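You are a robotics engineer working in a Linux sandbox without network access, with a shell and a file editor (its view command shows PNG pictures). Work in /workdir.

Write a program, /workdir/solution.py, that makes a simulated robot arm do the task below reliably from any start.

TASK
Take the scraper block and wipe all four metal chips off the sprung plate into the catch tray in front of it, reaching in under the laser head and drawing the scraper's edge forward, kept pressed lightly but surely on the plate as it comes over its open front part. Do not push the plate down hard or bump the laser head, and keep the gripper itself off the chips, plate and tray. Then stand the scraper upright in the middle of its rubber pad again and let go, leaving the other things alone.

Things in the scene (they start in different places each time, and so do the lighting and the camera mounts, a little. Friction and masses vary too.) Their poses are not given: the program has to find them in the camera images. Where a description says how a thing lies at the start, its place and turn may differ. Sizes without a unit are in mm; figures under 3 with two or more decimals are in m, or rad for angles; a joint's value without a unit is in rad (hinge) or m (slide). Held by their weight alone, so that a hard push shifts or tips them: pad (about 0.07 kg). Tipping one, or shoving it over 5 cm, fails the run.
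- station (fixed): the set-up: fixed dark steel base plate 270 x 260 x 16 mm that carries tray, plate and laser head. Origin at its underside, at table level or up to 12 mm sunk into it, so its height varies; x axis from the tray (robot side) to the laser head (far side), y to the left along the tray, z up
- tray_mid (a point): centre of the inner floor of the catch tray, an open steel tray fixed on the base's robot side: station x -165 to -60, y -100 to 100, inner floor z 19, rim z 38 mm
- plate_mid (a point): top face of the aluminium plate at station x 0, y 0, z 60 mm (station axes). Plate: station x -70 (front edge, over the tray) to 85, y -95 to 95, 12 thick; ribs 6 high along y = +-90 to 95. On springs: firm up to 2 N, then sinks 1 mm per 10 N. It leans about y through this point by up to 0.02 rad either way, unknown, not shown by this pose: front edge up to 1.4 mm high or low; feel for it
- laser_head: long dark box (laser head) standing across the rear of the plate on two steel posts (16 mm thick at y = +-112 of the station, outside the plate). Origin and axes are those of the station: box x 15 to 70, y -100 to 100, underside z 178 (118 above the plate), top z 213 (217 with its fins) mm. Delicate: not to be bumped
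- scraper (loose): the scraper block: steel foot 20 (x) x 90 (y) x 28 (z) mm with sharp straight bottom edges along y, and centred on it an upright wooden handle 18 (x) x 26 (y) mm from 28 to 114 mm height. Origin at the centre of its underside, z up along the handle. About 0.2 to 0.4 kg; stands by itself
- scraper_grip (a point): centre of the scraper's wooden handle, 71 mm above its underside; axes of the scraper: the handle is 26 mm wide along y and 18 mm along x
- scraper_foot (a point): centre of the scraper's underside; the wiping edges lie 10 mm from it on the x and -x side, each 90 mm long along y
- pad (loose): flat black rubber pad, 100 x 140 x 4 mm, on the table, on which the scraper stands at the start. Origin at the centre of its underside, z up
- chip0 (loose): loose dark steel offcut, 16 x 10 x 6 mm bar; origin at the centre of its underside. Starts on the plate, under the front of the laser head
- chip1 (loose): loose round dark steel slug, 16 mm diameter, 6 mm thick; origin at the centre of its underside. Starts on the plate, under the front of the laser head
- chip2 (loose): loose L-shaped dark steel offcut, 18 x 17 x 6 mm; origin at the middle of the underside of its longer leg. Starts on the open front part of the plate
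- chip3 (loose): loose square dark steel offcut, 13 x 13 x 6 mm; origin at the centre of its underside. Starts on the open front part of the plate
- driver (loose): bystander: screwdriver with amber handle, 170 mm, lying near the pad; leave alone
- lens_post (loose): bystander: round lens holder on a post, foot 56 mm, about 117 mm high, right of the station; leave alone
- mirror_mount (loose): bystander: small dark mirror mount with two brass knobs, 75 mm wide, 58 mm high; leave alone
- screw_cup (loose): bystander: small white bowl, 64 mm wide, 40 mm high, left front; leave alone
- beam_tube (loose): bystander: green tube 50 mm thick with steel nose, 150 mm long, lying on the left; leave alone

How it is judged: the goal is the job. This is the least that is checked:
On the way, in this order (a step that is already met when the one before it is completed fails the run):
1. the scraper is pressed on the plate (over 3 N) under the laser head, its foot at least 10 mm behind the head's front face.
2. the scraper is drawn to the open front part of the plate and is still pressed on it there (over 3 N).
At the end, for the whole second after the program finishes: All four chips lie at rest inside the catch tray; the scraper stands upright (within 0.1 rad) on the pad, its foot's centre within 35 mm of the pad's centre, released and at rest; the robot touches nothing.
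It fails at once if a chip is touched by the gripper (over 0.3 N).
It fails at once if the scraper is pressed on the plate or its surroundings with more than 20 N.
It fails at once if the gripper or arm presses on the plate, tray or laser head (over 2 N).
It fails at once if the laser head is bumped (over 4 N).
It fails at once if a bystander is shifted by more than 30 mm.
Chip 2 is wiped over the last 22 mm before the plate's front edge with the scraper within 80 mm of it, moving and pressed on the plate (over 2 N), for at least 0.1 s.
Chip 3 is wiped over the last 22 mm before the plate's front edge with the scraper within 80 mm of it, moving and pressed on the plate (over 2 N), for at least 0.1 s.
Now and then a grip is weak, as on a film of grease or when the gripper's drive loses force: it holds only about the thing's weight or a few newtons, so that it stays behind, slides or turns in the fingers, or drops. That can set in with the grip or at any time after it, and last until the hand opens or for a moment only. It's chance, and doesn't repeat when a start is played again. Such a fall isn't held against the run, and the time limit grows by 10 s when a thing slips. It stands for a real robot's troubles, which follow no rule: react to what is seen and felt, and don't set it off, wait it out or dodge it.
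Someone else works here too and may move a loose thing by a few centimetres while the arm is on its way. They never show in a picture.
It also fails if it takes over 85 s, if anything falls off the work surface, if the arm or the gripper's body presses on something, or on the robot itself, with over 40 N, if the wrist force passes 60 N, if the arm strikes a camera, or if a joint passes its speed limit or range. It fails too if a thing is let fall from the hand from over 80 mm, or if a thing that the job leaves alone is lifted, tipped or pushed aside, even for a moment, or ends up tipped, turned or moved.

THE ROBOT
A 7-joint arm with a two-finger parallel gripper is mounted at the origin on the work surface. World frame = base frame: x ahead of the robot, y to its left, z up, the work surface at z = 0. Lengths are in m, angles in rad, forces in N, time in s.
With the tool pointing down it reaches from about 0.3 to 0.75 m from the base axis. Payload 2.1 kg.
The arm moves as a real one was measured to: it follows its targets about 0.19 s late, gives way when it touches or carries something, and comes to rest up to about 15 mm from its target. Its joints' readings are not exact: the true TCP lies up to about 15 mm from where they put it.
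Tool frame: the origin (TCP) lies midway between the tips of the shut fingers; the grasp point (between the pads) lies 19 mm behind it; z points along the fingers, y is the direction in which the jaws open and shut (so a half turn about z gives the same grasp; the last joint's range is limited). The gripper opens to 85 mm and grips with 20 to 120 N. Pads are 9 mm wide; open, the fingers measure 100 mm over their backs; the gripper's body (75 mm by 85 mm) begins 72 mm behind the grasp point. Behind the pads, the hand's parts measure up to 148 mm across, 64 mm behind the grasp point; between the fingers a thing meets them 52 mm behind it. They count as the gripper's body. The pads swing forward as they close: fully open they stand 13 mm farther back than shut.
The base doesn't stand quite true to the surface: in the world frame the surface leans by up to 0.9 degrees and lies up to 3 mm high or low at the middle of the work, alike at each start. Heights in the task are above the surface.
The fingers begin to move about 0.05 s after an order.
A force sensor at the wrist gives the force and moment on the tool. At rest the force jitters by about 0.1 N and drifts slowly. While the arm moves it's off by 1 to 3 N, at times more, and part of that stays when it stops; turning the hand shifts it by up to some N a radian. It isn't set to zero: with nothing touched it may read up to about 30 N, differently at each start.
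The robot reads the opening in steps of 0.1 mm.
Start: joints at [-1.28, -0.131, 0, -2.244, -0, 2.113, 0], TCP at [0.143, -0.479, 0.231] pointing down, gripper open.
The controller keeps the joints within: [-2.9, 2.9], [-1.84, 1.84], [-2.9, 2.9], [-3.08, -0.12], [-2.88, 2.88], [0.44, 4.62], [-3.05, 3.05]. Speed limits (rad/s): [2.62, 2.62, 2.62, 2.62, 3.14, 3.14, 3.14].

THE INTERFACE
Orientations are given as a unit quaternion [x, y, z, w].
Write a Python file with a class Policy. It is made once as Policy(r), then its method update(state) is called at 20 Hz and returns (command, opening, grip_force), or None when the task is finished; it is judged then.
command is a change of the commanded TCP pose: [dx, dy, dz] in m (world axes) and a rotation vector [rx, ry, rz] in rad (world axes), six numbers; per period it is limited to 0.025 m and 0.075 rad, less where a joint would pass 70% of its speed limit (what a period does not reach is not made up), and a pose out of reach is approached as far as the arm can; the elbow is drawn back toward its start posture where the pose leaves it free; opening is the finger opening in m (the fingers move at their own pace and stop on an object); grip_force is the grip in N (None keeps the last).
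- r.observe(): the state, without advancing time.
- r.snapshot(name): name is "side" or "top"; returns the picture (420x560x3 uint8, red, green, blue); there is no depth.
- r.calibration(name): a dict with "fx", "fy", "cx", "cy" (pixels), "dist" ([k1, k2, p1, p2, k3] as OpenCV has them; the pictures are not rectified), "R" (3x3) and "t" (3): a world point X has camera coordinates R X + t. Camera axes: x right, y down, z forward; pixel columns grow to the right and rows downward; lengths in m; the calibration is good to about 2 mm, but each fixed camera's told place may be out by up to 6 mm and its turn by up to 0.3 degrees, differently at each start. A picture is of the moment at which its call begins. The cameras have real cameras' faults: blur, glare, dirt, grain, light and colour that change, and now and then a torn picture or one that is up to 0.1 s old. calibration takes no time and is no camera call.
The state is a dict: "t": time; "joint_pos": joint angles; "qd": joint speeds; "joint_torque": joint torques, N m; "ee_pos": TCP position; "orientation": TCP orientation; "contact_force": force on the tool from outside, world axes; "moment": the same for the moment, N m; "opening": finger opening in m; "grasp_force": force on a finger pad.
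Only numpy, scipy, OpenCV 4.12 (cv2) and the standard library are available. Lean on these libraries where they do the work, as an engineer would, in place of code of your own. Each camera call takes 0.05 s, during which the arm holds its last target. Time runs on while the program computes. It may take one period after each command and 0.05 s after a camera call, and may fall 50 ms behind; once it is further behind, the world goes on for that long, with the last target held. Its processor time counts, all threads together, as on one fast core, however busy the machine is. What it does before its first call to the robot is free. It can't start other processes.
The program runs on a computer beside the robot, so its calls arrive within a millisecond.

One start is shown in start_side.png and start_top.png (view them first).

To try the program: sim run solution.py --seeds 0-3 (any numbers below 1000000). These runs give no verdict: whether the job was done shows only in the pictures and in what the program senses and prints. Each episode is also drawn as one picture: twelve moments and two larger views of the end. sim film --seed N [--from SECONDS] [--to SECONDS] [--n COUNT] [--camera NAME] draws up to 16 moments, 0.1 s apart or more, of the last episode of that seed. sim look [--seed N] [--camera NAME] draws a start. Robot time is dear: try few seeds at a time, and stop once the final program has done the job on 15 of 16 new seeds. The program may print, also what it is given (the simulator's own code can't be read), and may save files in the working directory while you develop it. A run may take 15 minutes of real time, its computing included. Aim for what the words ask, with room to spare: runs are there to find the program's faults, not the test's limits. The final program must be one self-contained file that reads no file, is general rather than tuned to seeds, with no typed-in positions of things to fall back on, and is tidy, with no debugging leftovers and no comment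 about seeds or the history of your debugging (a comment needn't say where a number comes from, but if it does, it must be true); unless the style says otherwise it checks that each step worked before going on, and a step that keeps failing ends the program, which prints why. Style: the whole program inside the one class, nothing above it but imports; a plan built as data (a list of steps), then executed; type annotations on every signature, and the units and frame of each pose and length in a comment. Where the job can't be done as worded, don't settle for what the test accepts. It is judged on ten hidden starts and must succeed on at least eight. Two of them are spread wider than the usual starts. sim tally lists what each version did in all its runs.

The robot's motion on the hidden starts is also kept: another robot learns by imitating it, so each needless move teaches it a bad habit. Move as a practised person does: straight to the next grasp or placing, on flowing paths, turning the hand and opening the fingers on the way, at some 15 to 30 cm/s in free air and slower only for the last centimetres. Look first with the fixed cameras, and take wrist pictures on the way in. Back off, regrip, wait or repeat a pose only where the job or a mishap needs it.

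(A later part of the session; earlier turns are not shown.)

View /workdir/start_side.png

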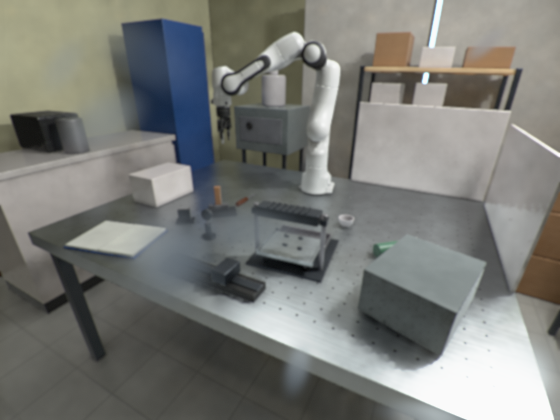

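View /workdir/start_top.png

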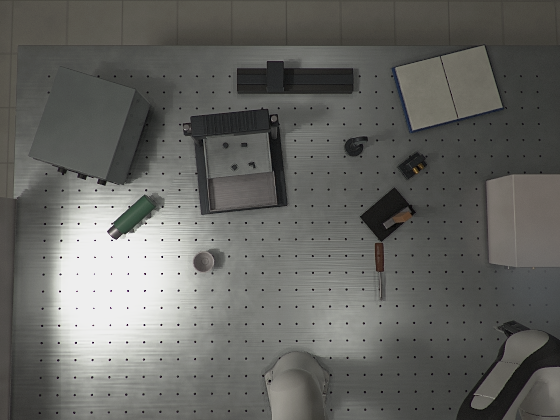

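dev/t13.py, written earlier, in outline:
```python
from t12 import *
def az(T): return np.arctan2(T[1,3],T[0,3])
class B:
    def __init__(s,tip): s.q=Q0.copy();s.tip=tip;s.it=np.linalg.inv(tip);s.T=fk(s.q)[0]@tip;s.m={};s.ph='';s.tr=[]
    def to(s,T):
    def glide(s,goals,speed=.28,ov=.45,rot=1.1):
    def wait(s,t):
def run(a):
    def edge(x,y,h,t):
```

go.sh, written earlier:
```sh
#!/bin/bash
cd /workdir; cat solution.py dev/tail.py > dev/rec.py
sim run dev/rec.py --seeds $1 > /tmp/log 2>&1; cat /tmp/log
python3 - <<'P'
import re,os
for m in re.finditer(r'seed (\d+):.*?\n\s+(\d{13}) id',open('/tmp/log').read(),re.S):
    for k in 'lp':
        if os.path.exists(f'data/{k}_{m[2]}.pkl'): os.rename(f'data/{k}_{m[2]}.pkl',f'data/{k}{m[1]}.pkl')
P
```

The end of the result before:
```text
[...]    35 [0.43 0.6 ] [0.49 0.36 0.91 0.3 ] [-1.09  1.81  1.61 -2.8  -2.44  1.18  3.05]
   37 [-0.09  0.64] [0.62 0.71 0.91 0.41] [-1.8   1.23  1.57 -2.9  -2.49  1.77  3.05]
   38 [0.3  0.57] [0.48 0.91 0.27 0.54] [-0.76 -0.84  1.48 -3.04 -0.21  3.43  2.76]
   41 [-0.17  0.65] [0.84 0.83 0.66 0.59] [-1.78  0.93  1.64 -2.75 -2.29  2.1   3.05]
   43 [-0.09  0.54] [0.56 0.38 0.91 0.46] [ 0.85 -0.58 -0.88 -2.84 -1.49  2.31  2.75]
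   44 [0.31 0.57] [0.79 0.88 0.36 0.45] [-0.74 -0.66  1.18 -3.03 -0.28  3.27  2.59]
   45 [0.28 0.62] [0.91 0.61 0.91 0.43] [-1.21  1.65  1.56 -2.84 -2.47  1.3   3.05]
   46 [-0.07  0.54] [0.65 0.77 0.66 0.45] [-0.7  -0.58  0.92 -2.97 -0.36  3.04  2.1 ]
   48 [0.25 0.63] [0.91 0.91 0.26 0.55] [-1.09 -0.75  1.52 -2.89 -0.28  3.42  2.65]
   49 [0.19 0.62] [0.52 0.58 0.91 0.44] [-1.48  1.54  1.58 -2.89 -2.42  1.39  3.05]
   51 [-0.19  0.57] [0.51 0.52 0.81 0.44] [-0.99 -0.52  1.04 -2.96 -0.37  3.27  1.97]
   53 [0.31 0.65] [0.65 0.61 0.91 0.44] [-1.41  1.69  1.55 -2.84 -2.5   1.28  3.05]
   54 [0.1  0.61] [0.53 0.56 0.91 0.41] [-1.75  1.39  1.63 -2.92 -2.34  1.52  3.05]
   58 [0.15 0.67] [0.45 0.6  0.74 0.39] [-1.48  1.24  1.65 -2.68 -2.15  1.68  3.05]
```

```bash
cd /workdir/dev; cat > t15.py <<'E'
from t13 import *
import t13
def to(s,T):
    m=s.m.setdefault(s.ph,[0,0,0,0,0]);T0=s.T;d=gap(T,T0);u=0
    while u<1-1e-6:
        h=1-u
        for _ in range(3):
            H=moved(T0,d*(u+h))@s.it;q,c=step(s.q,gap(H,fk(s.q)[0]),.03,1,.005);v=(abs(q-s.q)/VM/.05).max()*c
            if v<.56:break
            h=max(h*.5/v,min(1-u,.1))
        m[2]+=.05*(h if v<.3 else 1) if u>0 else .05
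        u+=h;m[0]=max(m[0],min(v,1));m[1]+=abs(q-s.q).sum();s.q=q;m[3]=max(m[3],np.linalg.norm(gap(H,fk(q)[0])*[1,1,1,.1,.1,.1]));m[4]=max(m[4],((q>HI-.05)|(q<LO+.03)).any())
    s.T=T;s.tr.append((s.ph,q,v))
B.to=to
def run(a):
    seed,var=a;r=np.random.default_rng(seed);w=1.3 if seed%3==0 else 1
    u=lambda c,h:c+w*h*r.uniform(-1,1);yaw=u(0,.2)
    S=pose((u(.62,.065),u(.11,.12),-.006),(0,0,yaw));P=pose((u(.46,.09),u(-.24,.11),.004),(0,0,u(0,.55)));E=P@pose((-.01,0,0))
    t=r.uniform(.7,.9);dl=az(S@pose((-.02,0,0)))-yaw;rho,dr=eval(var)
    while 1:
        GG=pose((0,0,.09),(rho,0,0))@pose((0,0,-.09))@G
        H=moved(P@GG,(0,0,.05));z=H[:3,2];wr=H[:3,3]-.298*z-[0,0,.333];x6=wr-z*(z@wr)
        if np.linalg.norm(wr-.088*x6/np.linalg.norm(x6))<.69 or rho<=0:break
        rho-=.02
    tip=np.linalg.inv(GG)@pose((-.01,0,0));it=np.linalg.inv(tip)
    def edge(x,y,h,t):
        while 1:
            T=S@pose((x,y,.06+h),(0,-t,0));wr=(T@it@(0,.088,-.298,1))[:3]
            if np.linalg.norm(wr-(0,0,.333))>.235 or t<.2:return T
            t-=.004
    m=B(tip);m.ph='grasp';m.glide([moved(P@GG,(-.02,0,.075,0,-.4*(rho<.25),0))@tip]);m.wait(.2);m.glide([moved(E,(0,0,.055)),E]);m.wait(.8)
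    m.ph='carry';ys=(-.035,.035)[::dr]
    H=edge(-.06,ys[0],.035,t);up=moved(E,(0,0,.11))
    m.glide([up,H],.28,.5);m.wait(.3);m.ph='wipe'
    for y in ys:
        m.glide([edge(.045,y,.02,t)],.15);m.wait(1.2)
        for x in np.arange(.045,-.07,-.0027):m.to(edge(x,y,.02 if x>.04 else 0.01,t))
        m.glide([edge(-.085,y,.025,t)]);m.wait(.3)
    m.ph='back';qw=m.q.copy();dn=moved(E,(0,0,.015));m.glide([up,dn],.28,.5)
    return [m.m[k] for k in('grasp','carry','wipe','back')],m.q,qw,(dl,S[0,3],rho),m.tr
if __name__=='__main__':
  with Pool(4) as p:
    for var in sys.argv[1:]:
        R=p.map(run,[(i,var) for i in range(80)]);M=np.array([r[0] for r in R],float)
        print(var,'gov',(M[:,:,0]>.48).sum(0),'clip',(M[:,:,0]>.7).sum(0),'err',(M[:,:,3]>.004).sum(0),'lim',M[:,:,4].sum(0),'travel',M[:,:,1].mean(0),'T',M[:,:,2].mean(0),M[:,:,2].sum(1).max().round(1),'bad',sum(abs(r[1][4])>1.5 or abs(r[1][2])>1.3 for r in R))
        pickle.dump([r[:4] for r in R],open(f'/tmp/R{var}.pkl','wb'))
E
time OMP_NUM_THREADS=1 python3 t15.py 0,1 0,-1 .3,1 .3,-1 .5,1 .5,-1 .7,1 .7,-1 .9,1 " -.2,-1" " -.2,1"
```

```text
0,1 gov [67 61 28 65] clip [0 4 0 3] err [ 2  5  6 19] lim [ 2.  6.  8. 22.] travel [6.39 7.14 9.64 8.63] T [ 4.34  3.04 10.87  3.05] 23.0 bad 22
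0,-1 gov [67 65 31 64] clip [0 5 4 4] err [ 2 10  9  6] lim [ 2. 15. 13. 14.] travel [ 6.39  7.38 10.06  7.67] T [ 4.34  3.23 10.91  2.68] 22.9 bad 5
.3,1 gov [ 0 75 29 76] clip [0 1 0 3] err [ 0  3 21  6] lim [ 0.  6. 26. 10.] travel [3.32 7.14 9.12 8.88] T [ 4.23  2.96 10.87  3.06] 30.1 bad 7
.3,-1 gov [ 0 77 25 77] clip [0 4 0 1] err [ 0 13 11  4] lim [ 0. 18. 18.  5.] travel [3.32 8.55 8.59 7.09] T [ 4.23  3.38 10.82  2.61] 25.1 bad 1
.5,1 gov [ 0 49  9 64] clip [0 0 0 0] err [0 0 4 1] lim [0. 1. 5. 2.] travel [3.42 5.77 6.09 6.89] T [ 4.28  2.76 10.81  2.73] 22.6 bad 2
.5,-1 gov [ 0 54  8 59] clip [0 0 0 0] err [0 2 3 0] lim [0. 4. 4. 0.] travel [3.42 6.67 6.15 5.9 ] T [ 4.28  3.07 10.81  2.41] 22.7 bad 1
.7,1 gov [ 0 21  3 31] clip [0 0 0 0] err [0 0 0 0] lim [0. 0. 1. 1.] travel [3.67 5.14 5.17 6.04] T [ 4.33  2.72 10.81  2.64] 22.5 bad 0
.7,-1 gov [ 0 20  3 30] clip [0 0 0 0] err [0 0 0 0] lim [0. 0. 1. 0.] travel [3.67 5.84 5.3  5.28] T [ 4.33  3.   10.81  2.36] 22.4 bad 0
.9,1 gov [ 0 14  0 15] clip [0 0 0 0] err [0 0 0 0] lim [0. 0. 0. 0.] travel [4.05 4.77 4.94 5.5 ] T [ 4.39  2.72 10.8   2.63] 22.5 bad 0
 -.2,-1 gov [64 59 34 45] clip [ 0  9 14  0] err [ 3 34 27 10] lim [ 5. 39. 37. 25.] travel [7.52 7.19 9.3  6.16] T [ 4.34  3.15 10.93  2.42] 22.8 bad 9
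 -.2,1 gov [64 66 28 33] clip [0 8 9 0] err [ 3 26 21 19] lim [ 5. 32. 29. 27.] travel [7.52 7.08 9.05 6.47] T [ 4.34  2.96 10.91  2.67] 23.0 bad 10

real	2m2.893s
user	7m28.480s
sys	0m0.306s
```

```bash
cd /workdir/dev; sed 's/^B.to=to/B.to=to;B.glide=A.glide/' t15.py > t16.py; OMP_NUM_THREADS=1 python3 t16.py .7,1 .8,1 .8,-1; python3 -c "
import pickle,numpy as np
np.set_printoptions(suppress=True,precision=2,linewidth=200)
R=pickle.load(open('/tmp/R.8,1.pkl','rb'));print(np.sort([r[3][2] for r in R])[:20])
for r in R:
  M=np.array(r[0],float)
  if M[2,0]>.4 or M[:,4].any(): print(np.array(r[3]),M[:,0],M[:,2],M[:,4],r[2])
"
```

```text
.7,1 gov [ 0 17  3 23] clip [0 0 0 0] err [0 0 0 0] lim [0. 0. 1. 1.] travel [3.47 5.12 5.24 5.91] T [ 4.31  2.7  10.81  2.62] 22.4 bad 0
.8,1 gov [ 0 12  2 14] clip [0 0 0 0] err [0 0 0 0] lim [0. 0. 0. 0.] travel [3.63 4.94 5.09 5.66] T [ 4.33  2.7  10.8   2.61] 22.4 bad 0
.8,-1 gov [ 0 10  2 17] clip [0 0 0 0] err [0 0 0 0] lim [0. 0. 0. 0.] travel [3.63 5.56 5.23 4.98] T [ 4.33  2.98 10.8   2.34] 22.4 bad 0
[0.54 0.6  0.7  0.8  0.8  0.8  0.8  0.8  0.8  0.8  0.8  0.8  0.8  0.8  0.8  0.8  0.8  0.8  0.8  0.8 ]
[0.57 0.58 0.8 ] [0.25 0.39 0.54 0.48] [ 4.    3.7  10.8   3.75] [0. 0. 0. 0.] [ 0.43 -0.08  0.05 -2.71  2.7   2.56 -0.71]
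[0.44 0.56 0.8 ] [0.16 0.55 0.5  0.54] [ 4.95  2.43 10.87  2.3 ] [0. 0. 0. 0.] [ 0.27 -0.18  0.06 -2.78  2.22  2.55 -0.32]
```

```bash
cd /workdir; cat > solution.py <<'E'
import itertools
from typing import Any, Callable, Iterator, NamedTuple, Optional, Sequence

import cv2
import numpy as np
from scipy import ndimage
from scipy.spatial.transform import Rotation


class Policy:
    """Wipes the chips off the plate with the scraper, then stands the scraper on its pad.

    Lengths are in m, angles in rad and forces in N, unless a comment says mm. A pose is a 4x4
    matrix, in the world frame as the top camera sees it unless a comment names another frame.
    The arm's own readings are off from that frame by `bias`, which is measured in pictures.

    The jaws close on the handle's broad faces, so the pads hold the scraper's tilt by their shape.
    The hand slants in from the robot's right: that leaves it in view of the top camera, and keeps
    the wrist away from its singular posture while the scraper leans back under the laser head.
    """

    class Mishap(Exception):
        """A step did not work; the message says why."""

    class Step(NamedTuple):
        name: str
        needed: Callable[[], bool]
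        action: Callable[[], Iterator[np.ndarray]]

    Motion = Iterator[np.ndarray]  # one command per control period
    Solids = list[tuple[np.ndarray, Optional[str]]]  # boxes: 8 corners (m) and a material

    # Models: boxes (x0, x1, y0, y1, z0, z1) in mm, in the thing's own frame.
    STATION = [((-170, 100, -130, 130, 7, 16), "base"), ((-165, -60, -100, 100, 16, 38), "rim"),
               ((-162, -60, -97, 97, 38, 38), "tray"), ((-70, 85, -95, 95, 48, 60), "plate")]
    HEAD = [((15, 70, -100, 100, 178, 214), "head")]
    PAD = [((-50, 50, -70, 70, 0, 4), "pad")]
    SCRAPER = [((-10, 10, -45, 45, 0, 28), "foot"), ((-9, 9, -13, 13, 28, 114), "handle")]
    # Outlines seen from above, dark on their right: from (x, y), to (x, y), height; mm, own frame.
    STATION_OUTLINE = [((-165, 130), (10, 130), 10), ((10, -130), (-165, -130), 10),
                       ((70, 100), (70, -100), 207), ((15, -85), (15, 85), 172),
                       ((20, 100), (70, 100), 207), ((70, -100), (20, -100), 207),
                       ((-160, -98), (0, -98), 45), ((0, 98), (-160, 98), 45)]
    PAD_OUTLINE = [((-50, 70), (50, 70), 2), ((50, 70), (50, -70), 2),
                   ((50, -70), (-50, -70), 2), ((-50, -70), (-50, 70), 2)]
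    FACES = np.array([[0, 1, 3, 2], [4, 5, 7, 6], [0, 1, 5, 4], [2, 3, 7, 6], [0, 2, 6, 4], [1, 3, 7, 5]])

    DT = 0.05  # s, control period
    KP, KI = 0.6, 1.8  # feedback on the pose error: share of it, and share per s
    JOINT_SPEEDS = np.array([2.62] * 4 + [3.14] * 3)  # rad/s, limits
    WRIST_REACH = (0.235, 0.69)  # m, usable distances of the wrist's centre from the shoulder
    PLATE = 0.060  # m, top of the plate, station z
    HOVER = 0.022  # m, the edge's height above the plate while it passes over the chips
    HEAD_GAP = 0.020  # m, planned clearance from the laser head
    SLANT = 0.75  # rad, between fingers and handle
    JAWS = 0.065  # m, opening on the way to a grasp
    GRIP = 110.0  # N
    PRESS = 9.0  # N, on the plate
    TRIES = 4  # failures of one step that end the program

    def __init__(self, r: Any) -> None:
        cv2.setNumThreads(1)
        self.r = r
        self.cal = {name: r.calibration(name) for name in ("top", "side")}
        self.eye = {name: -c["R"].T @ c["t"] for name, c in self.cal.items()}  # m, world
        self.state = r.observe()
        self.forces = [self.state["contact_force"]]  # N, world axes, one per period
        self.backdrop: dict[str, np.ndarray] = {}  # the first picture of each camera
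        self.side_shift = np.zeros(3)  # m, from the top camera's world to the side camera's
        self.bias = np.zeros(3)  # m, world axes: true TCP less the arm's reading
        self.pad_bias = np.zeros(3)  # m, the same near the pad
        self.station = self.pad = np.eye(4)  # poses, set by the survey
        self.scraper: Optional[np.ndarray] = None  # pose where it rests; None if that is unknown
        self.chips = np.zeros((0, 2))  # m, station x and y of the chips on the plate
        self.holding = self.reached_in = False
        self.tip = np.eye(4)  # what is steered, in the tool frame: the TCP or the wiping edge
        self.start = self.target = self.read()  # TCP poses, in the arm's readings
        self.lagged = [self.target, self.target]  # the target after one and two stages of lag
        self.error = np.zeros(6)  # m and rad, world axes
        self.opening = self.JAWS
        self.plan = [
            self.Step("survey", lambda: not self.backdrop, self.survey),
            self.Step("set down to regrip", lambda: self.holding, self.put_back),
            self.Step("find the scraper", lambda: self.scraper is None, self.find_lost),
            self.Step("stand the scraper up", lambda: self.scraper[2, 2] < 0.9, self.stand_up),
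            self.Step("grasp", lambda: len(self.chips) > 0 or not self.at_home(), self.grasp),
            self.Step("carry to the plate", lambda: len(self.chips) > 0, self.carry),
            self.Step("wipe", lambda: len(self.chips) > 0, self.wipe),
            self.Step("put back", lambda: self.holding, self.put_back),
            self.Step("check the result", lambda: True, self.check),
        ]
        self.program = self.execute()

    def update(self, state: dict) -> Optional[tuple[np.ndarray, float, float]]:
        self.sense(state)
        command = next(self.program, None)
        return None if command is None else (command, self.opening, self.GRIP)

    def execute(self) -> Motion:
        """Runs the steps that are needed; after a mishap it goes through the plan anew."""
        failures = {step.name: 0 for step in self.plan}
        while True:
            try:
                for step in self.plan:
                    if step.needed():
                        yield from step.action()
                print("Done: the plate is clear and the scraper stands on its pad.")
                return
            except self.Mishap as mishap:
                failures[step.name] += 1
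                print(f"{self.state['t']:.1f} s, {step.name}: {mishap}")
                if failures[step.name] >= self.TRIES:
                    print(f"Giving up: '{step.name}' keeps failing.")
                    return

    # ------------------------------------------------------------------ steps

    def survey(self) -> Motion:
        pictures = {name: self.look(name)[0] for name in self.cal}
        top = pictures["top"]
        model = self.STATION + self.HEAD
        self.station = self.find_outline(top, self.STATION_OUTLINE, model, -0.006, np.arange(-0.6, 0.61, 0.075))
        shift, _ = self.fit({"side": pictures["side"]}, lambda v, _: self.solids(model, self.moved(self.station, v)),
                            (0, 0, 0), (0.006,) * 3, (2, 2, 1, 1))
        self.side_shift = self.side_shift + shift
        self.pad = self.find_pad(top)
        self.scraper = self.find_scraper(top)
        self.chips = self.find_chips("top", top)
        if len(self.chips) < 4:
            self.chips = np.vstack([self.chips, self.find_chips("side", pictures["side"])])[:4]
        if len(self.chips) == 0:
            raise self.Mishap("no chips are seen on the plate")
        self.backdrop = pictures
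        yield self.steer(self.aim())

    def grasp(self) -> Motion:
        """Comes in along the fingers, and looks at hand and scraper just short of the handle."""
        self.opening = self.JAWS
        yield from self.glide([self.lookout(self.scraper, 0.075)])
        yield from self.settle()
        top, hand = self.look("top")
        self.find_hand(top, hand)
        expected, self.scraper = self.scraper, None
        self.scraper = self.find_scraper(top, expected)
        if self.scraper[2, 2] < 0.9:
            raise self.Mishap("the scraper has fallen over")
        grasp = self.grasp_pose(self.scraper)
        turn = np.linalg.norm(self.gap(grasp, self.aim())[3:])
        shifted = np.linalg.norm(self.gap(self.scraper, expected)[:2]) > 0.01
        way = [grasp @ self.pose((0, 0, -0.06))] if turn > 0.15 or shifted else []
        yield from self.glide([*way, grasp], 0.15, guard=7.0)
        yield from self.take(0.018)

    def carry(self) -> Motion:
        x, y, tilt = self.next_stroke()
        start, hover = self.aim(), self.edge(-0.065, y, 0.035, tilt)
        lift = self.moved(start, (0, 0, self.clear_height(start, hover) - start[2, 3]))
        for command in self.glide([lift, hover]):
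            yield command
            if self.state["grasp_force"] < 0.35 * self.GRIP and self.actual()[2, 3] < start[2, 3] + 0.03:
                raise self.Mishap("the grip has gone weak")
        yield from self.settle()
        (side, _), (top, hand) = self.look("side"), self.look("top")
        self.find_held({"top": top, "side": side}, hand)
        self.update_chips(top, hand)

    def wipe(self) -> Motion:
        for _ in range(5):
            if len(self.chips) == 0:
                return
            x, y, tilt = self.next_stroke()
            yield from self.stroke(x, y, tilt)
            self.chips = self.chips[abs(self.chips[:, 1] - y) > 0.036]
            yield from self.glide([self.edge(-0.095, y, 0.028, tilt)], overlap=0.5)
            yield from self.settle(0.06)
            top, hand = self.look("top")
            self.update_chips(top, hand)
        if len(self.chips) > 0:
            raise self.Mishap("chips stay on the plate")

    def stroke(self, x: float, y: float, tilt: float) -> Motion:
        """Sets the edge down at station (x, y) and draws it to the plate's front, pressing."""
        height, speed, floor = self.HOVER, 0.0, None  # m above the plate, m/s, m above the plate
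        yield from self.glide([self.edge(x, y, height, tilt)], 0.15, guard=5.0)
        yield from self.settle(0.06)
        zero = np.median(self.forces[-12:], axis=0)
        trouble = "the stroke takes too long"
        for _ in range(160):
            force = (self.force(2) - zero)[2]
            along, _, above = (np.linalg.inv(self.station) @ self.actual())[:3, 3] - (0, 0, self.PLATE)
            if floor is None and force > 5.5:
                floor = above
                print("touch", round(along, 4), round(above, 4))
            if floor is not None and along < -0.061:
                trouble = None
                break
            if force > 16:
                trouble = "the scraper presses too hard"
                break
            if above < (-0.018 if floor is None else floor - 0.014):
                trouble = "the scraper gives way in the fingers"
                break
            if floor is not None:
                speed = min(speed + 0.012, 0.06, 0.025 + 2 * max(x + 0.07, 0))
            x -= speed * self.DT
            wanted = np.interp(along, (-0.061, -0.047), (5.0, self.PRESS))
            height += 0.0045 * (force - wanted) * self.DT
            yield self.steer(self.edge(x, y, height, tilt), pressing=True)
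        if trouble:
            yield from self.glide([self.edge(along, y, self.HOVER, tilt), self.edge(-0.095, y, 0.035, tilt)], 0.15)
            raise self.Mishap(trouble)
        print("end", round(above, 4))
        self.bias = self.bias - (0, 0, floor)
        self.reached_in = True

    def put_back(self) -> Motion:
        heading = np.arctan2(self.scraper[1, 0], self.scraper[0, 0])
        self.bias = self.pad_bias
        if np.linalg.norm(self.gap(self.pad, self.actual())[:2]) > 0.12:
            self.pad = self.find_pad(self.look("top", 1)[0], self.pad)
        yield from self.set_down(self.upright((*self.pad[:2, 3], 0.004, np.clip(heading, -0.7, 0.3))))

    def check(self) -> Motion:
        yield from self.settle(0.06)
        top, _ = self.look("top")
        expected, self.scraper = self.scraper, None
        self.pad = self.find_pad(top, self.pad)
        self.scraper = self.find_scraper(top, expected)
        self.chips = self.find_chips("top", top)
        if len(self.chips) > 0:
            raise self.Mishap("a chip is still on the plate")
        if not self.at_home():
            raise self.Mishap("the scraper does not stand in the middle of its pad")

    def find_lost(self) -> Motion:
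        """Clears the camera's view, and looks for a scraper that has left the hand."""
        self.opening = self.JAWS
        here = self.aim()
        if np.linalg.norm(self.gap(self.pad, here)[:2]) < 0.15:
            way = [here @ self.pose((0, 0, -0.08)), self.lookout(self.pad, 0.14)]
        else:
            local = np.linalg.inv(self.station) @ here
            away = self.station[:3, :3] @ (min(0, -0.11 - local[0, 3]), 0, 0.05)
            way = [self.moved(here, away), self.lookout(self.pad, 0.2)]
        yield from self.glide(way)
        yield from self.settle()
        top, _ = self.look("top")
        self.pad = self.find_pad(top, self.pad)
        self.scraper = self.find_scraper(top)
        self.chips = self.find_chips("top", top)

    def stand_up(self) -> Motion:
        raise self.Mishap("lying")
        yield

    # ------------------------------------------------------------------ parts of steps

    def take(self, width: float) -> Motion:
        """Closes the jaws on the handle, `width` m thick; from then on the edge is steered."""
        yield from self.settle(0.05, 0.005)
        self.opening = 0.0
        for _ in range(20):
            yield self.steer(self.aim())
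            if self.state["opening"] < width + 0.001 and self.state["grasp_force"] > 0.8 * self.GRIP:
                break
        if abs(self.state["opening"] - width) > 0.005:
            self.scraper = None
            raise self.Mishap("the jaws did not close on the handle")
        self.tip = np.linalg.inv(self.aim()) @ self.scraper @ self.pose((-0.01, 0, 0))
        self.holding = True

    def set_down(self, place: np.ndarray) -> Motion:
        """Takes the scraper to the pose `place`, lowers it until it stands, and lets go."""
        goal = place @ self.pose((-0.01, 0, 0))
        way = [self.moved(goal, (0, 0, 0.014))]
        here = self.actual()
        if np.linalg.norm(self.gap(goal, here)[:2]) > 0.05:
            height = self.clear_height(here, goal)
            way.insert(0, self.moved(goal, (0, 0, height - goal[2, 3])))
            if here[2, 3] < height - 0.02:
                way.insert(0, self.moved(here, (0, 0, height - here[2, 3])))
        yield from self.glide(way)
        yield from self.settle(0.06)
        yield from self.touch_down(goal[2, 3] - 0.03)
        print("down", self.actual()[2, 3].round(4))
        self.scraper, self.holding, self.tip = place, False, np.eye(4)
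        self.opening = self.JAWS
        for _ in range(4):
            yield self.steer(self.aim(), pressing=True)
        yield from self.glide([self.aim() @ self.pose((0, 0, -0.085))], 0.2)

    def touch_down(self, lowest: float) -> Motion:
        """Goes down until something bears, but not below the world height `lowest` (m)."""
        zero = np.median(self.forces[-8:], axis=0)
        while (self.force(2) - zero)[2] < 3.0 and self.aim()[2, 3] > lowest - 0.015:
            yield self.steer(self.moved(self.aim(), (0, 0, -0.0014)), pressing=True)

    def at_home(self) -> bool:
        return self.scraper[2, 2] > 0.9 and np.linalg.norm(self.gap(self.scraper, self.pad)[:2]) < 0.022

    # ------------------------------------------------------------------ planning

    def wrist_distance(self, hand: np.ndarray) -> float:
        """From the shoulder to the wrist's centre (m), with the TCP at the pose `hand`."""
        axis = hand[:3, 2]
        out = hand[:3, 3] - 0.298 * axis - (0, 0, 0.333)
        return float(np.hypot(out @ axis, np.linalg.norm(np.cross(out, axis)) - 0.088))

    def grasp_pose(self, scraper: np.ndarray) -> np.ndarray:
        """TCP pose for a scraper standing at `scraper`; it slants as far as the arm's reach allows."""
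        down = self.pose((0, 0, -0.022), np.pi * np.sqrt(0.5) * np.array([1, -1, 0]))
        for slant in np.arange(self.SLANT, 0, -0.03):
            hand = scraper @ self.pose((0, 0, 0.092), (slant, 0, 0)) @ down
            if self.wrist_distance(hand @ self.pose((0, 0, -0.075))) < self.WRIST_REACH[1]:
                break
        return hand

    def lookout(self, place: np.ndarray, distance: float) -> np.ndarray:
        """TCP pose `distance` m short of a grasp at `place`, turned so the forearm hides neither."""
        x, y, z = place[:3, 3]
        heading = np.clip(np.arctan2(place[1, 0], place[0, 0]), -0.8, np.arctan2(y, x) + 0.6)
        return self.grasp_pose(self.upright((x, y, z, heading))) @ self.pose((0, 0, -distance))

    def edge(self, x: float, y: float, height: float, tilt: float) -> np.ndarray:
        """Pose of the wiping edge at station (x, y), `height` above the plate, the handle leaning
        toward the robot by `tilt`, or by less where the arm cannot fold that far."""
        while True:
            edge = self.station @ self.pose((x, y, self.PLATE + height), (0, -tilt, 0))
            if tilt < 0.3 or self.wrist_distance(edge @ np.linalg.inv(self.tip)) > self.WRIST_REACH[0]:
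                return edge
            tilt -= 0.004

    def next_stroke(self) -> tuple[float, float, float]:
        """Station x and y at which the next stroke begins, and the scraper's tilt for it."""
        xs, ys = self.chips.T
        low = ys.min()
        high = ys[ys < low + 0.062].max()
        lanes = np.clip(np.linspace(high - 0.031, low + 0.031, 15), -0.037, 0.037)
        offsets = abs(ys - lanes[:, None])
        grazed = ((offsets > 0.036) & (offsets < 0.058)).sum(axis=1)
        y = lanes[np.argmin(grazed + abs(lanes - (low + high) / 2))]
        x = xs[abs(ys - y) < 0.06].max() + 0.022
        if not self.reached_in:
            x = max(x, 0.03)
        shares = np.array(list(itertools.product((0, 0.5, 1), repeat=3)))
        parts = self.solids(self.SCRAPER, self.pose((0.01, 0, 0))) + self.placed(self.hand_solids(), np.linalg.inv(self.tip))
        points = np.vstack([c[0] + shares @ (c[[4, 2, 1]] - c[0]) for c, _ in parts])  # m, edge frame
        for tilt in np.arange(0.7, 1.15, 0.01):
            p = points @ self.pose(turn=(0, -tilt, 0))[:3, :3].T + (x, y, self.PLATE + self.HOVER)
            if np.hypot(np.maximum(0.015 - p[:, 0], 0), np.maximum(0.178 - p[:, 2], 0)).min() > self.HEAD_GAP:
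                break
        return x, y, tilt

    def clear_height(self, a: np.ndarray, b: np.ndarray) -> float:
        """World height (m) at which the foot passes between two poses: more if the first top
        picture shows anything dark near the way, since that may be the tall lens post."""
        d = self.gap(b, a)
        way = self.upright((*a[:2, 3], 0.01, np.arctan2(d[1], d[0])))
        xs, ys = np.arange(-0.1, np.hypot(*d[:2]) + 0.1, 0.005), np.arange(-0.15, 0.151, 0.005)
        grey = self.rectify("top", self.backdrop["top"].mean(2), way, xs, ys)
        dark = grey < 0.72 * ndimage.grey_closing(grey, 19)
        points = self.grid(way, xs, ys)
        for frame, (x0, x1, half) in ((self.station, (-0.19, 0.17, 0.155)), (self.pad, (-0.065, 0.065, 0.085))):
            x, y, _ = np.moveaxis((points - frame[:3, 3]) @ frame[:3, :3], -1, 0)
            dark &= ~((x > x0) & (x < x1) & (abs(y) < half))
        blocked = ndimage.binary_opening(dark, np.ones((7, 7)))[20:-20, abs(ys) < 0.05].any()
        return 0.15 if blocked else 0.09

    # ------------------------------------------------------------------ motion

    def read(self) -> np.ndarray:
        """The TCP pose as the arm reads it."""
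        return self.pose(self.state["ee_pos"], Rotation.from_quat(self.state["orientation"]).as_rotvec())

    def actual(self) -> np.ndarray:
        """The pose of what is steered."""
        return self.moved(self.read(), self.bias) @ self.tip

    def aim(self) -> np.ndarray:
        """The pose last asked of what is steered."""
        return self.moved(self.target, self.bias) @ self.tip

    def force(self, periods: int) -> np.ndarray:
        return np.mean(self.forces[-periods:], axis=0)

    def sense(self, state: dict) -> None:
        """Takes in a new state, and advances the model of the arm's lag to its time."""
        for _ in range(min(round((state["t"] - self.state["t"]) / 0.025), 30)):
            first = self.moved(self.lagged[0], 0.215 * self.gap(self.target, self.lagged[0]))
            self.lagged = [first, self.moved(self.lagged[1], 0.215 * self.gap(first, self.lagged[1]))]
        self.state = state
        self.forces.append(state["contact_force"])

    def steer(self, goal: np.ndarray, pressing: bool = False) -> np.ndarray:
        """The command that aims at the pose `goal`. Feedback removes what the arm is off by beyond
        its usual lag; not in height while `pressing`, where the arm is meant to give way."""
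        if self.holding and self.state["opening"] < 0.011:
            self.holding, self.scraper, self.tip = False, None, np.eye(4)
            raise self.Mishap("the scraper has left the hand")
        hand = self.read()
        error = self.gap(self.lagged[1] @ self.tip, hand @ self.tip)
        fix = self.KI * self.DT * error + self.KP * (error - self.error)
        if pressing:
            fix[2] = 0
        fix[:3] -= np.cross(fix[3:], hand[:3, :3] @ self.tip[:3, 3])
        target = self.moved(goal @ np.linalg.inv(self.tip), -self.bias)
        command = self.gap(target, self.target) + fix
        self.target, self.error = target, error
        return command

    def glide(self, goals: list[np.ndarray], speed: float = 0.28, overlap: float = 0.5, guard: float = 12.0) -> Motion:
        """Flows through the poses `goals` at up to `speed` m/s. The legs overlap in time, which
        rounds the corners. Slows down for fast joints, and backs off from a force over `guard` N."""
        start = self.aim()
        legs, begin, span = [], 0.0, 0.0
        for a, b in zip([start, *goals], goals):
            d = self.gap(b, a)
            length, angle = np.linalg.norm(d[:3]), np.linalg.norm(d[3:])
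            last, span = span, max(1.5 * length / speed, 1.5 * angle / 1.1, 2.8 * length ** 0.5, 0.3)
            begin += last - overlap * min(last, span)
            legs.append((d, begin, span))
        zero, t, rate, trail = self.force(4), 0.0, 1.0, [start]
        while t < begin + span:
            load = (abs(self.state["qd"]) / self.JOINT_SPEEDS).max()
            rate = min(rate + 0.08, np.interp(load, (0.4, 0.65), (1, 0.3)))
            t += rate * self.DT
            goal = start
            for d, t0, duration in legs:
                u = np.clip((t - t0) / duration, 0, 1)
                goal = self.moved(goal, d * u * u * (3 - 2 * u))
            yield self.steer(goal)
            trail.append(goal)
            push = self.force(2) - zero
            if len(trail) > 8 and np.linalg.norm(push) > guard:
                for goal in trail[::-2]:
                    yield self.steer(goal)
                raise self.Mishap("something is in the way")

    def settle(self, speed: float = 0.03, tolerance: float = 0.008) -> Motion:
        """Lets the arm catch up: to within `tolerance` m of its aim, and slower than `speed` m/s."""
        for _ in range(20):
            before = self.actual()
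            yield self.steer(self.aim())
            step, off = (np.linalg.norm(self.gap(other, self.actual())[:3]) for other in (before, self.aim()))
            if step < speed * self.DT and off < tolerance:
                return

    # ------------------------------------------------------------------ finding things

    def look(self, name: str, count: int = 3) -> tuple[np.ndarray, np.ndarray]:
        """A picture, and the TCP pose as read at its time. The median of three drops a torn or stale one."""
        pictures = []
        for i in range(count):
            if i == count // 2:
                self.sense(self.r.observe())
            pictures.append(self.r.snapshot(name))
        a, b, c = (pictures * 3)[:3]
        return np.maximum(np.minimum(a, b), np.minimum(np.maximum(a, b), c)).astype("f4"), self.read()

    def find_outline(self, top: np.ndarray, outline: list, model: list, z: float, yaws: np.ndarray) -> np.ndarray:
        """Pose of a dark thing at the world height `z`: a search over the table, then a fit."""
        cell, rim = 0.005, 45  # m, and cells
        xs, ys = np.arange(-0.05, 1.05, cell), np.arange(-0.8, 0.7, cell)  # m, world
        grey = cv2.GaussianBlur(np.log(top.mean(2) + 8), (0, 0), 1.2)
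        maps = {h: self.rectify("top", grey, self.pose((0, 0, h / 1e3)), xs, ys) for h in {line[2] for line in outline}}
        found = []
        for yaw in yaws:
            score = 0
            for a, b, h in outline:
                points = np.linspace(a, b, 9)[1:-1] @ self.pose(turn=(0, 0, yaw))[:2, :2].T / 1e3 / cell
                dx, dy = points[-1] - points[0]
                left = np.array([-dy, dx]) * 1.6 / np.hypot(dx, dy)
                light, dark = (sum(maps[h][rim + i:i - rim, rim + j:j - rim] for i, j in np.rint(side).astype(int))
                               for side in (points + left, points - left))
                score = score + np.sqrt(np.clip((light - dark) / len(points), 0, 1)) / len(outline)
            i, j = np.unravel_index(score.argmax(), score.shape)
            found.append((score[i, j], xs[i + rim], ys[j + rim], z, yaw))
        score, *guess = max(found)
        if score < 0.4:
            raise self.Mishap(f"the {model[0][1]} is not seen")
        v, _ = self.fit({"top": top}, lambda v, _: self.solids(model, self.upright(v)), guess, (0.02, 0.02, 0.0003, 0.1))
        return self.upright(v)

    def find_pad(self, top: np.ndarray, last: Optional[np.ndarray] = None) -> np.ndarray:
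        """The pad's pose; `last` stands if the pad's outline is still dark within and light without."""
        if last is not None:
            inner, outer = (self.sample(top.mean(2), self.grid(last, x, y)) for x, y in
                            (((-0.043, 0.043), (-0.063, 0.063)), ((-0.057, 0.057), (-0.077, 0.077))))
            if (inner < 0.8 * outer).sum() >= 3:
                return last
        return self.find_outline(top, self.PAD_OUTLINE, self.PAD, 0.0, np.arange(-1.5, 1.6, 0.15))

    def wood(self, top: np.ndarray) -> np.ndarray:
        """How much redder than the scene as a whole each pixel is."""
        return cv2.GaussianBlur(top[..., 0] - top[..., 1] * top[..., 0].mean() / top[..., 1].mean(), (0, 0), 1.5)

    def find_scraper(self, top: np.ndarray, last: Optional[np.ndarray] = None) -> np.ndarray:
        xs = np.arange(-0.06, 0.061, 0.002)
        red = self.wood(top)
        wood = sum(self.rectify("top", red, self.moved(self.pad, (0, 0, z)), xs, xs) for z in (0.04, 0.06, 0.08, 0.1, 0.118))
        i, j = np.unravel_index(wood.argmax(), wood.shape)
        p = (self.pad @ (xs[i], xs[j], 0.004, 1))[:3]
        pad = self.solids(self.PAD, self.pad)
        scene = lambda v, n: pad + self.solids(self.SCRAPER, self.upright(v))
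        spread = (0.02, 0.02, 0.0003, 0.5)
        if last is not None and np.linalg.norm(p - last[:3, 3]) < 0.015:
            x = (*last[:3, 3], np.arctan2(last[1, 0], last[0, 0]))
        else:
            x, _ = max((self.fit({"top": top}, scene, (*p, yaw), spread, (1.5,) * 3) for yaw in np.arange(-1.2, 1.6, 0.4)), key=lambda f: f[1])
        x, q = self.fit({"top": top}, scene, x, spread, (1.5, 1, 0.7, 0.7))
        print("scraper", x.round(4), round(q, 2))
        return self.upright(x)

    def find_chips(self, name: str, picture: np.ndarray, hidden: Sequence = ()) -> np.ndarray:
        """Station (x, y) of the dark spots on the plate, darkest first. The top camera sees the
        plate up to the laser head, the side camera serves for the rest. `hidden` solids are left out."""
        eye = np.linalg.inv(self.station) @ (*self.eye["top"], 1)
        horizon = 0.012 + (0.015 - eye[0]) * 0.114 / (eye[2] - 0.178)  # m, station x
        xs = np.arange(-0.066, horizon if name == "top" else 0.07, 0.002)
        ys = np.arange(-0.082, 0.083, 0.002)
        level = self.moved(self.station, (0, 0, self.PLATE + 0.004))
        grey = self.rectify(name, picture.mean(2), level, xs, ys)
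        covered = np.zeros(picture.shape[:2], "u1")
        for corners, _ in hidden:
            cv2.fillConvexPoly(covered, cv2.convexHull(np.rint(self.project(name, corners)).astype("i4")), 1)
        free = self.rectify(name, cv2.dilate(covered, np.ones((3, 3))), level, xs, ys) == 0
        grey[~free] = np.median(grey)
        dark = cv2.GaussianBlur(1 - grey / ndimage.median_filter(grey, (15, 21)), (0, 0), 2)
        peaks = sorted(np.argwhere((dark == ndimage.maximum_filter(dark, 9)) & (dark > 0.09)), key=lambda k: -dark[tuple(k)])
        chips = []
        for i, j in peaks:
            spot = (xs[i], ys[j])
            expected = not self.backdrop or (np.linalg.norm(self.chips - spot, axis=1) < 0.008).any()
            if (expected or dark[i, j] > 0.22) and (name == "top" or xs[i] > horizon):
                chips.append(spot)
        print("chips", [(round(xs[i] * 1e3), round(ys[j] * 1e3), round(float(dark[i, j]), 2)) for i, j in peaks], len(chips))
        return np.reshape(chips[:4], (-1, 2))

    def update_chips(self, top: np.ndarray, hand: np.ndarray) -> None:
        """Looks at the plate past the held scraper; chips out of the camera's sight are kept."""
        held = self.moved(hand, self.bias) @ self.tip @ self.pose((0.01, 0, 0))
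        cover = self.solids(self.SCRAPER, held) + self.solids(self.HEAD, self.station)
        seen = self.find_chips("top", top, cover[:-1])
        for x, y in self.chips:
            pixel = self.project("top", (self.station @ (x, y, self.PLATE, 1))[:3])
            covered = any(cv2.pointPolygonTest(cv2.convexHull(self.project("top", c).astype("f4")), tuple(pixel), True) > -3 for c, _ in cover)
            if covered and not (np.linalg.norm(seen - (x, y), axis=1) < 0.012).any():
                seen = np.vstack([seen, (x, y)])
        self.chips = seen

    def find_hand(self, top: np.ndarray, hand: np.ndarray) -> None:
        """Measures the arm's bias across the top camera's view; `hand` is the TCP pose as read."""
        parts = self.stacked("top", self.hand_solids(), hand)
        fingers = np.vstack([c for c, _ in parts if (c[0] - hand[:3, 3]) @ hand[:3, 2] > -0.13])
        self.bias, q = self.fit({"top": top}, lambda v, _: [(c + v, material) for c, material in parts], self.pad_bias,
                                (0.008, 0.008, 0.002), (4, 3, 3, 2, 1.5, 1), fingers + self.pad_bias, backdrop=True)
        print("hand", self.bias.round(4), round(q, 2))
        self.pad_bias = self.bias

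    def find_held(self, pictures: dict[str, np.ndarray], hand: np.ndarray) -> None:
        """Measures the arm's bias and the scraper's seat in the jaws; `hand` is the TCP pose as read."""
        parts = self.hand_solids()
        head = [(c, None) for c, _ in self.solids(self.HEAD, self.station)]
        pinch = self.tip @ self.pose((0.01, 0, 0.092))  # tool frame: where the pads cross the handle

        def seat(v: np.ndarray) -> np.ndarray:
            return self.moved(pinch, (v[3], 0, v[4], 0, v[5], 0)) @ self.pose((0, 0, -0.092))

        def scene(v: np.ndarray, name: str) -> Policy.Solids:
            return self.stacked(name, parts + self.solids(self.SCRAPER, seat(v)), self.moved(hand, v[:3])) + head

        v, q = self.fit(pictures, scene, (*self.bias, 0, 0, 0), (0.006, 0.006, 0.008, 0.006, 0.006, 0.04),
                        (3, 3, 2, 1.5, 1), backdrop=True)
        print("held", v.round(4), round(q, 2))
        self.bias, self.tip = v[:3], seat(v) @ self.pose((-0.01, 0, 0))

    # ------------------------------------------------------------------ fitting models to pictures

    def fit(self, pictures: dict[str, np.ndarray], scene: Callable[[np.ndarray, str], Solids],
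            guess: Sequence[float], spread: Sequence[float], blurs: Sequence[float] = (1.5, 1.5, 0.7, 0.7),
            focus: Optional[np.ndarray] = None, backdrop: bool = False) -> tuple[np.ndarray, float]:
        """Adjusts the numbers of `scene` until its drawing matches the pictures around the world
        points `focus`. Each material takes the colour that fits best, and slopes are compared, so
        lighting hardly matters. One robust Gauss-Newton step is made for each of the `blurs` (px).
        `spread` is how far off `guess` may be. Also returns the share of the slopes explained."""
        guess, spread = np.array(guess, float), np.array(spread, float)
        v, probe = guess, np.where(spread > 0.03, 0.02, 0.0012)
        if focus is None:
            focus = np.vstack([corners for corners, material in scene(v, "top") if material])
        windows = {}
        for name in pictures:
            pixels = self.project(name, focus)
            (x0, y0), (x1, y1) = np.clip(pixels.min(0) - 7, 0, (550, 410)), np.clip(pixels.max(0) + 8, 10, (560, 420))
            windows[name] = np.s_[int(y0):int(y1), int(x0):int(x1)]
        weights = dict.fromkeys(pictures, np.float32(1))

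        def slopes(image: np.ndarray) -> np.ndarray:
            a = cv2.GaussianBlur(image, (0, 0), blur)
            return np.concatenate([a[1:, 1:] - a[:-1, :-1], a[1:, :-1] - a[:-1, 1:]]).reshape(-1, a.shape[2])

        def misfit(v: np.ndarray, name: str) -> np.ndarray:
            layers = slopes(self.draw(name, scene(v, name), windows[name], backdrop))
            weighted = (layers * weights[name]).T
            colours = np.linalg.solve(weighted @ layers + 1e-3 * np.eye(len(weighted), dtype="f4"), weighted @ seen[name])
            return seen[name] - layers @ colours

        for blur in blurs:
            seen = {name: slopes(picture[windows[name]]) for name, picture in pictures.items()}
            hessian, gradient, probe = np.diag(spread ** -2), (v - guess) / spread ** 2, -probe
            for name in pictures:
                square = (misfit(v, name) ** 2).sum(1, keepdims=True)
                weights[name] = 1 / (1 + square / (4 * square.mean() + 1e-6))
                rest = misfit(v, name)
                scale = np.sqrt(weights[name] / ((weights[name] * rest ** 2).mean() + 1e-6)) / (8 * max(blur, 1))
                jacobian = np.stack([((misfit(v + d, name) - rest) * scale).ravel() / d.sum() for d in np.diag(probe)])
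                hessian, gradient = hessian + jacobian @ jacobian.T, gradient + jacobian @ (rest * scale).ravel()
            v = v - np.linalg.solve(hessian, gradient)
        return v, float(np.mean([1 - (misfit(v, name) ** 2).sum() / ((seen[name] ** 2).sum() + 1e-6) for name in pictures]))

    def draw(self, name: str, solids: Solids, window: tuple[slice, slice], backdrop: bool) -> np.ndarray:
        """One layer per material with its share of each pixel; later solids cover earlier ones.
        With `backdrop`, what stays uncovered, or has no material, shows the first picture."""
        rows, columns = window
        size = (columns.stop - columns.start, rows.stop - rows.start)
        canvas = np.zeros((4 * size[1], 4 * size[0]), "u1")
        corners = np.array([c for c, _ in solids])
        pixels = np.rint(((self.project(name, corners) - (columns.start, rows.start) + 0.5) * 4 - 0.5) * 16).astype("i4")
        middles = corners[:, self.FACES].mean(2)
        facing = ((middles - corners.mean(1)[:, None]) * (self.eye[name] - middles)).sum(-1) >= 0
        index = {(None, 0): 0}
        for k, face in np.argwhere(facing):
            material = solids[k][1]
            key = (material, face if material in ("foot", "handle", "head") else 0)
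            cv2.fillConvexPoly(canvas, pixels[k, self.FACES[face]], index.setdefault(key, len(index)), cv2.LINE_8, 4)
        layers = np.dstack([cv2.resize(cv2.compare(canvas, k, cv2.CMP_EQ), size, interpolation=cv2.INTER_AREA)
                            for k in index.values()]).astype("f4") / 255
        if name == "side":
            layers = cv2.GaussianBlur(layers, (0, 0), 1.1)
        return np.dstack([layers[..., 1:], layers[..., :1] * self.backdrop[name][window] / 128]) if backdrop else layers

    def hand_solids(self) -> Solids:
        """The gripper at its present opening, in the tool frame."""
        gap = self.state["opening"] * 500  # mm, half the opening
        back = 57 - np.sqrt(57 ** 2 - (gap - 5.5) ** 2)  # mm that the fingers stand back
        knuckle = (59 + 0.1 * gap, -104 - 0.5 * gap)
        # One finger's bars, in mm: from (y, z), to (y, z), half width, half depth along x.
        bars = [((gap + 3.5, -back), (gap + 3.5, -17 - back), 3.5, 4.5, "finger"),
                ((gap + 3.5, -17 - back), (gap + 3.5, -52 - back), 3.5, 9, "finger"),
                ((gap + 10, -22 - back), (gap + 10, -55 - back), 3, 7, "hand"),
                ((gap + 8, -52 - back), (13.5, -120), 6.5, 16, "hand"),
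                ((gap + 8, -60 - back), (gap + 27, -67 - back), 5, 7, "hand"),
                ((gap + 25, -60 - back), (knuckle[0], knuckle[1] - 4), 6.5, 12, "hand"),
                (knuckle, (35, -122), 5, 6, "hand"),
                ((0, -100), (32, -130), 14, 15, "hand")]
        parts = []
        for a, b, width, depth, material in bars:
            dy, dz = np.subtract(b, a)
            frame = self.pose((0, a[0] / 1e3, a[1] / 1e3), (np.arctan2(dz, dy), 0, 0))
            parts += self.solids([((-depth, depth, 0, np.hypot(dy, dz), -width, width), material)], frame)
        parts += [(corners * (1, -1, 1), material) for corners, material in parts]
        for turn in np.arange(4) * np.pi / 4:
            parts += self.solids([((-36, 36, -15, 15, -190, -137), "hand")], self.pose(turn=(0, 0, turn)))
        return parts

    def stacked(self, name: str, parts: Solids, hand: np.ndarray) -> Solids:
        """Puts tool-frame `parts` at the TCP pose `hand`, in order from the far jaw to the near one."""
        eye = (np.linalg.inv(hand) @ (*self.eye[name], 1))[:3]
        middles = np.array([corners.mean(0) for corners, _ in parts])
        order = np.lexsort((-np.linalg.norm(middles - eye, axis=1), (middles[:, 1] * np.sign(eye[1])).round(3)))
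        return self.placed([parts[k] for k in order], hand)

    def solids(self, model: list, pose: np.ndarray) -> Solids:
        return self.placed([(np.array(list(itertools.product(box[0:2], box[2:4], box[4:6]))) / 1e3, material)
                            for box, material in model], pose)

    @staticmethod
    def placed(parts: Solids, pose: np.ndarray) -> Solids:
        return [(corners @ pose[:3, :3].T + pose[:3, 3], material) for corners, material in parts]

    def project(self, name: str, points: np.ndarray) -> np.ndarray:
        """Pixels of world points; these lenses have radial distortion only."""
        c = self.cal[name]
        p = (points + self.side_shift if name == "side" else points) @ c["R"].T + c["t"]
        p = p[..., :2] / p[..., 2:]
        r2 = (p * p).sum(-1, keepdims=True)
        return p * (1 + r2 * (c["dist"][0] + r2 * c["dist"][1])) * (c["fx"], c["fy"]) + (c["cx"], c["cy"])

    def sample(self, image: np.ndarray, points: np.ndarray, name: str = "top") -> np.ndarray:
        """The image's values at a 2-D array of world points."""
        return cv2.remap(image, self.project(name, points).astype("f4"), None, cv2.INTER_LINEAR,
                         borderMode=cv2.BORDER_REPLICATE)

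    def rectify(self, name: str, image: np.ndarray, plane: np.ndarray, xs: np.ndarray, ys: np.ndarray) -> np.ndarray:
        return self.sample(image, self.grid(plane, xs, ys), name)

    # ------------------------------------------------------------------ poses

    @staticmethod
    def grid(plane: np.ndarray, xs: Sequence[float], ys: Sequence[float]) -> np.ndarray:
        """World points at `xs` by `ys` (m) in the x-y plane of the pose `plane`."""
        return np.stack(np.meshgrid(xs, ys, indexing="ij"), -1) @ plane[:3, :2].T + plane[:3, 3]

    @staticmethod
    def pose(position: Sequence[float] = (0, 0, 0), turn: Sequence[float] = (0, 0, 0)) -> np.ndarray:
        """From a position (m) and a rotation vector (rad)."""
        out = np.eye(4)
        out[:3, :3], out[:3, 3] = cv2.Rodrigues(np.array(turn, float))[0], position
        return out

    def upright(self, v: Sequence[float]) -> np.ndarray:
        """From x, y, z (m) and a heading (rad)."""
        return self.pose(v[:3], (0, 0, v[3]))

    def moved(self, pose: np.ndarray, change: Sequence[float]) -> np.ndarray:
        """Shifted by change[:3] (m) and turned in place by change[3:] (rad), in the outer frame's axes."""
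        out = self.pose(turn=change[3:]) @ pose if len(change) > 3 else pose.copy()
        out[:3, 3] = pose[:3, 3] + change[:3]
        return out

    @staticmethod
    def gap(to: np.ndarray, start: np.ndarray) -> np.ndarray:
        """The change that moves the pose `start` onto `to`."""
        return np.r_[to[:3, 3] - start[:3, 3], Rotation.from_matrix(to[:3, :3] @ start[:3, :3].T).as_rotvec()]
E
dev/go.sh 0-3
```

```text
seed 0: ran (26.34 s, 0.69 s of it while the program computed)
  peaks (forces smoothed over 0.04 s; joint_speed as a share of its limit): {'wrist_N': 6.38, 'joint_speed': 0.48}
  printed:
    1001371981919 id
    scraper [ 0.4635 -0.303   0.0037 -0.2388] 0.83
    chips [(24, -60, 0.42), (24, 42, 0.29), (-44, -52, 0.24), (-34, 46, 0.15)] 4
    hand [ 0.0056  0.0052 -0.0017] 0.74
    scraper [ 0.4636 -0.303   0.0038 -0.2407] 0.8
    held [ 0.0046  0.0048  0.0047  0.0008 -0.0011  0.0293] 0.48
    chips [(24, -60, 0.43), (24, 42, 0.3), (-42, -50, 0.21), (-34, 46, 0.15)] 4
    touch 0.0494 0.0022
    end -0.0002
    chips [(24, 42, 0.3), (-34, 46, 0.15), (-66, -82, 0.14), (-66, -50, 0.1)] 2
    touch 0.05 0.0003
    end -0.0021
    chips [] 0
    down 0.0058
    scraper [ 0.463  -0.3007  0.004  -0.2181] 0.82
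    chips [] 0
    Done: the plate is clear and the scraper stands on its pad.
seed 1: ran (26.11 s, 0.71 s of it while the program computed)
  peaks (forces smoothed over 0.04 s; joint_speed as a share of its limit): {'wrist_N': 7.37, 'joint_speed': 0.31}
  printed:
    1002245700054 id
    scraper [ 0.3766 -0.3171  0.0035 -0.1866] 0.72
    chips [(20, -56, 0.48), (22, 38, 0.47), (-28, -32, 0.46), (-42, 22, 0.45)] 4
    hand [-0.0004  0.0135 -0.0039] 0.71
    scraper [ 0.3771 -0.3138  0.0035 -0.1862] 0.72
    held [-0.0034  0.0121 -0.0054  0.0029  0.0009  0.0248] 0.43
    chips [(-26, -30, 0.49), (20, -56, 0.49), (22, 38, 0.46), (-42, 22, 0.44)] 4
    touch 0.044 0.0015
    end -0.0025
    chips [(22, 38, 0.47), (-42, 22, 0.46)] 2
    touch 0.0479 0.0
    end -0.0042
    chips [(-66, 50, 0.1)] 0
    down 0.0016
    scraper [ 0.385  -0.2964  0.0039 -0.1668] 0.73
    chips [] 0
    Done: the plate is clear and the scraper stands on its pad.
seed 2: ran (25.07 s, 0.67 s of it while the program computed)
  peaks (forces smoothed over 0.04 s; joint_speed as a share of its limit): {'wrist_N': 8.0, 'joint_speed': 0.57}
  printed:
    1002965728695 id
    scraper [ 0.4296 -0.176   0.0039 -0.2779] 0.73
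    chips [(18, -32, 0.61), (-36, 40, 0.58), (30, 48, 0.58), (-22, -36, 0.54), (32, -8, 0.1)] 5
    hand [ 0.0067  0.0045 -0.0002] 0.75
    scraper [ 0.4296 -0.176   0.0039 -0.276 ] 0.57
    held [ 0.0056  0.0042 -0.0057  0.0035 -0.0011  0.013 ] 0.54
    chips [(18, -32, 0.6), (30, 48, 0.58), (-36, 40, 0.56), (-22, -34, 0.52), (32, -10, 0.1)] 4
    touch 0.0434 -0.0014
    end -0.0061
    chips [(-36, 40, 0.58), (32, 48, 0.57), (32, -10, 0.15)] 2
    touch 0.0576 0.0002
    end -0.0049
    chips [(32, -10, 0.12)] 0
    down 0.0024
    scraper [ 0.436  -0.1811  0.004  -0.2785] 0.69
    chips [(32, -10, 0.14)] 0
    Done: the plate is clear and the scraper stands on its pad.
seed 3: ran (26.2 s, 0.55 s of it while the program computed)
  peaks (forces smoothed over 0.04 s; joint_speed as a share of its limit): {'wrist_N': 7.57, 'joint_speed': 0.47}
  printed:
    1001620301122 id
    scraper [ 0.4656 -0.2469  0.0038  0.4901] 0.84
    chips [(2, -20, 0.57), (-40, 12, 0.47), (24, 56, 0.4), (-32, -54, 0.4)] 4
    hand [0.0023 0.0008 0.0009] 0.78
    scraper [ 0.4654 -0.2469  0.0037  0.4872] 0.81
    held [-0.0008 -0.0009  0.0024 -0.0011  0.0003  0.0235] 0.54
    chips [(2, -20, 0.57), (24, 56, 0.41), (-38, 12, 0.39), (-32, -54, 0.39)] 4
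    touch 0.0316 0.0026
    end -0.0017
    chips [(24, 56, 0.41)] 1
    touch 0.05 -0.0002
    end -0.0051
    chips [] 0
    down 0.0073
    scraper [ 0.4822 -0.2415  0.004   0.307 ] 0.83
    chips [] 0
    Done: the plate is clear and the scraper stands on its pad.
seed 0 drawn, picture: /workdir/pics/film_49_0.png
seed 1 drawn, picture: /workdir/pics/film_49_1.png
seed 2 drawn, picture: /workdir/pics/film_49_2.png
seed 3 drawn, picture: /workdir/pics/film_49_3.png
4 run
```

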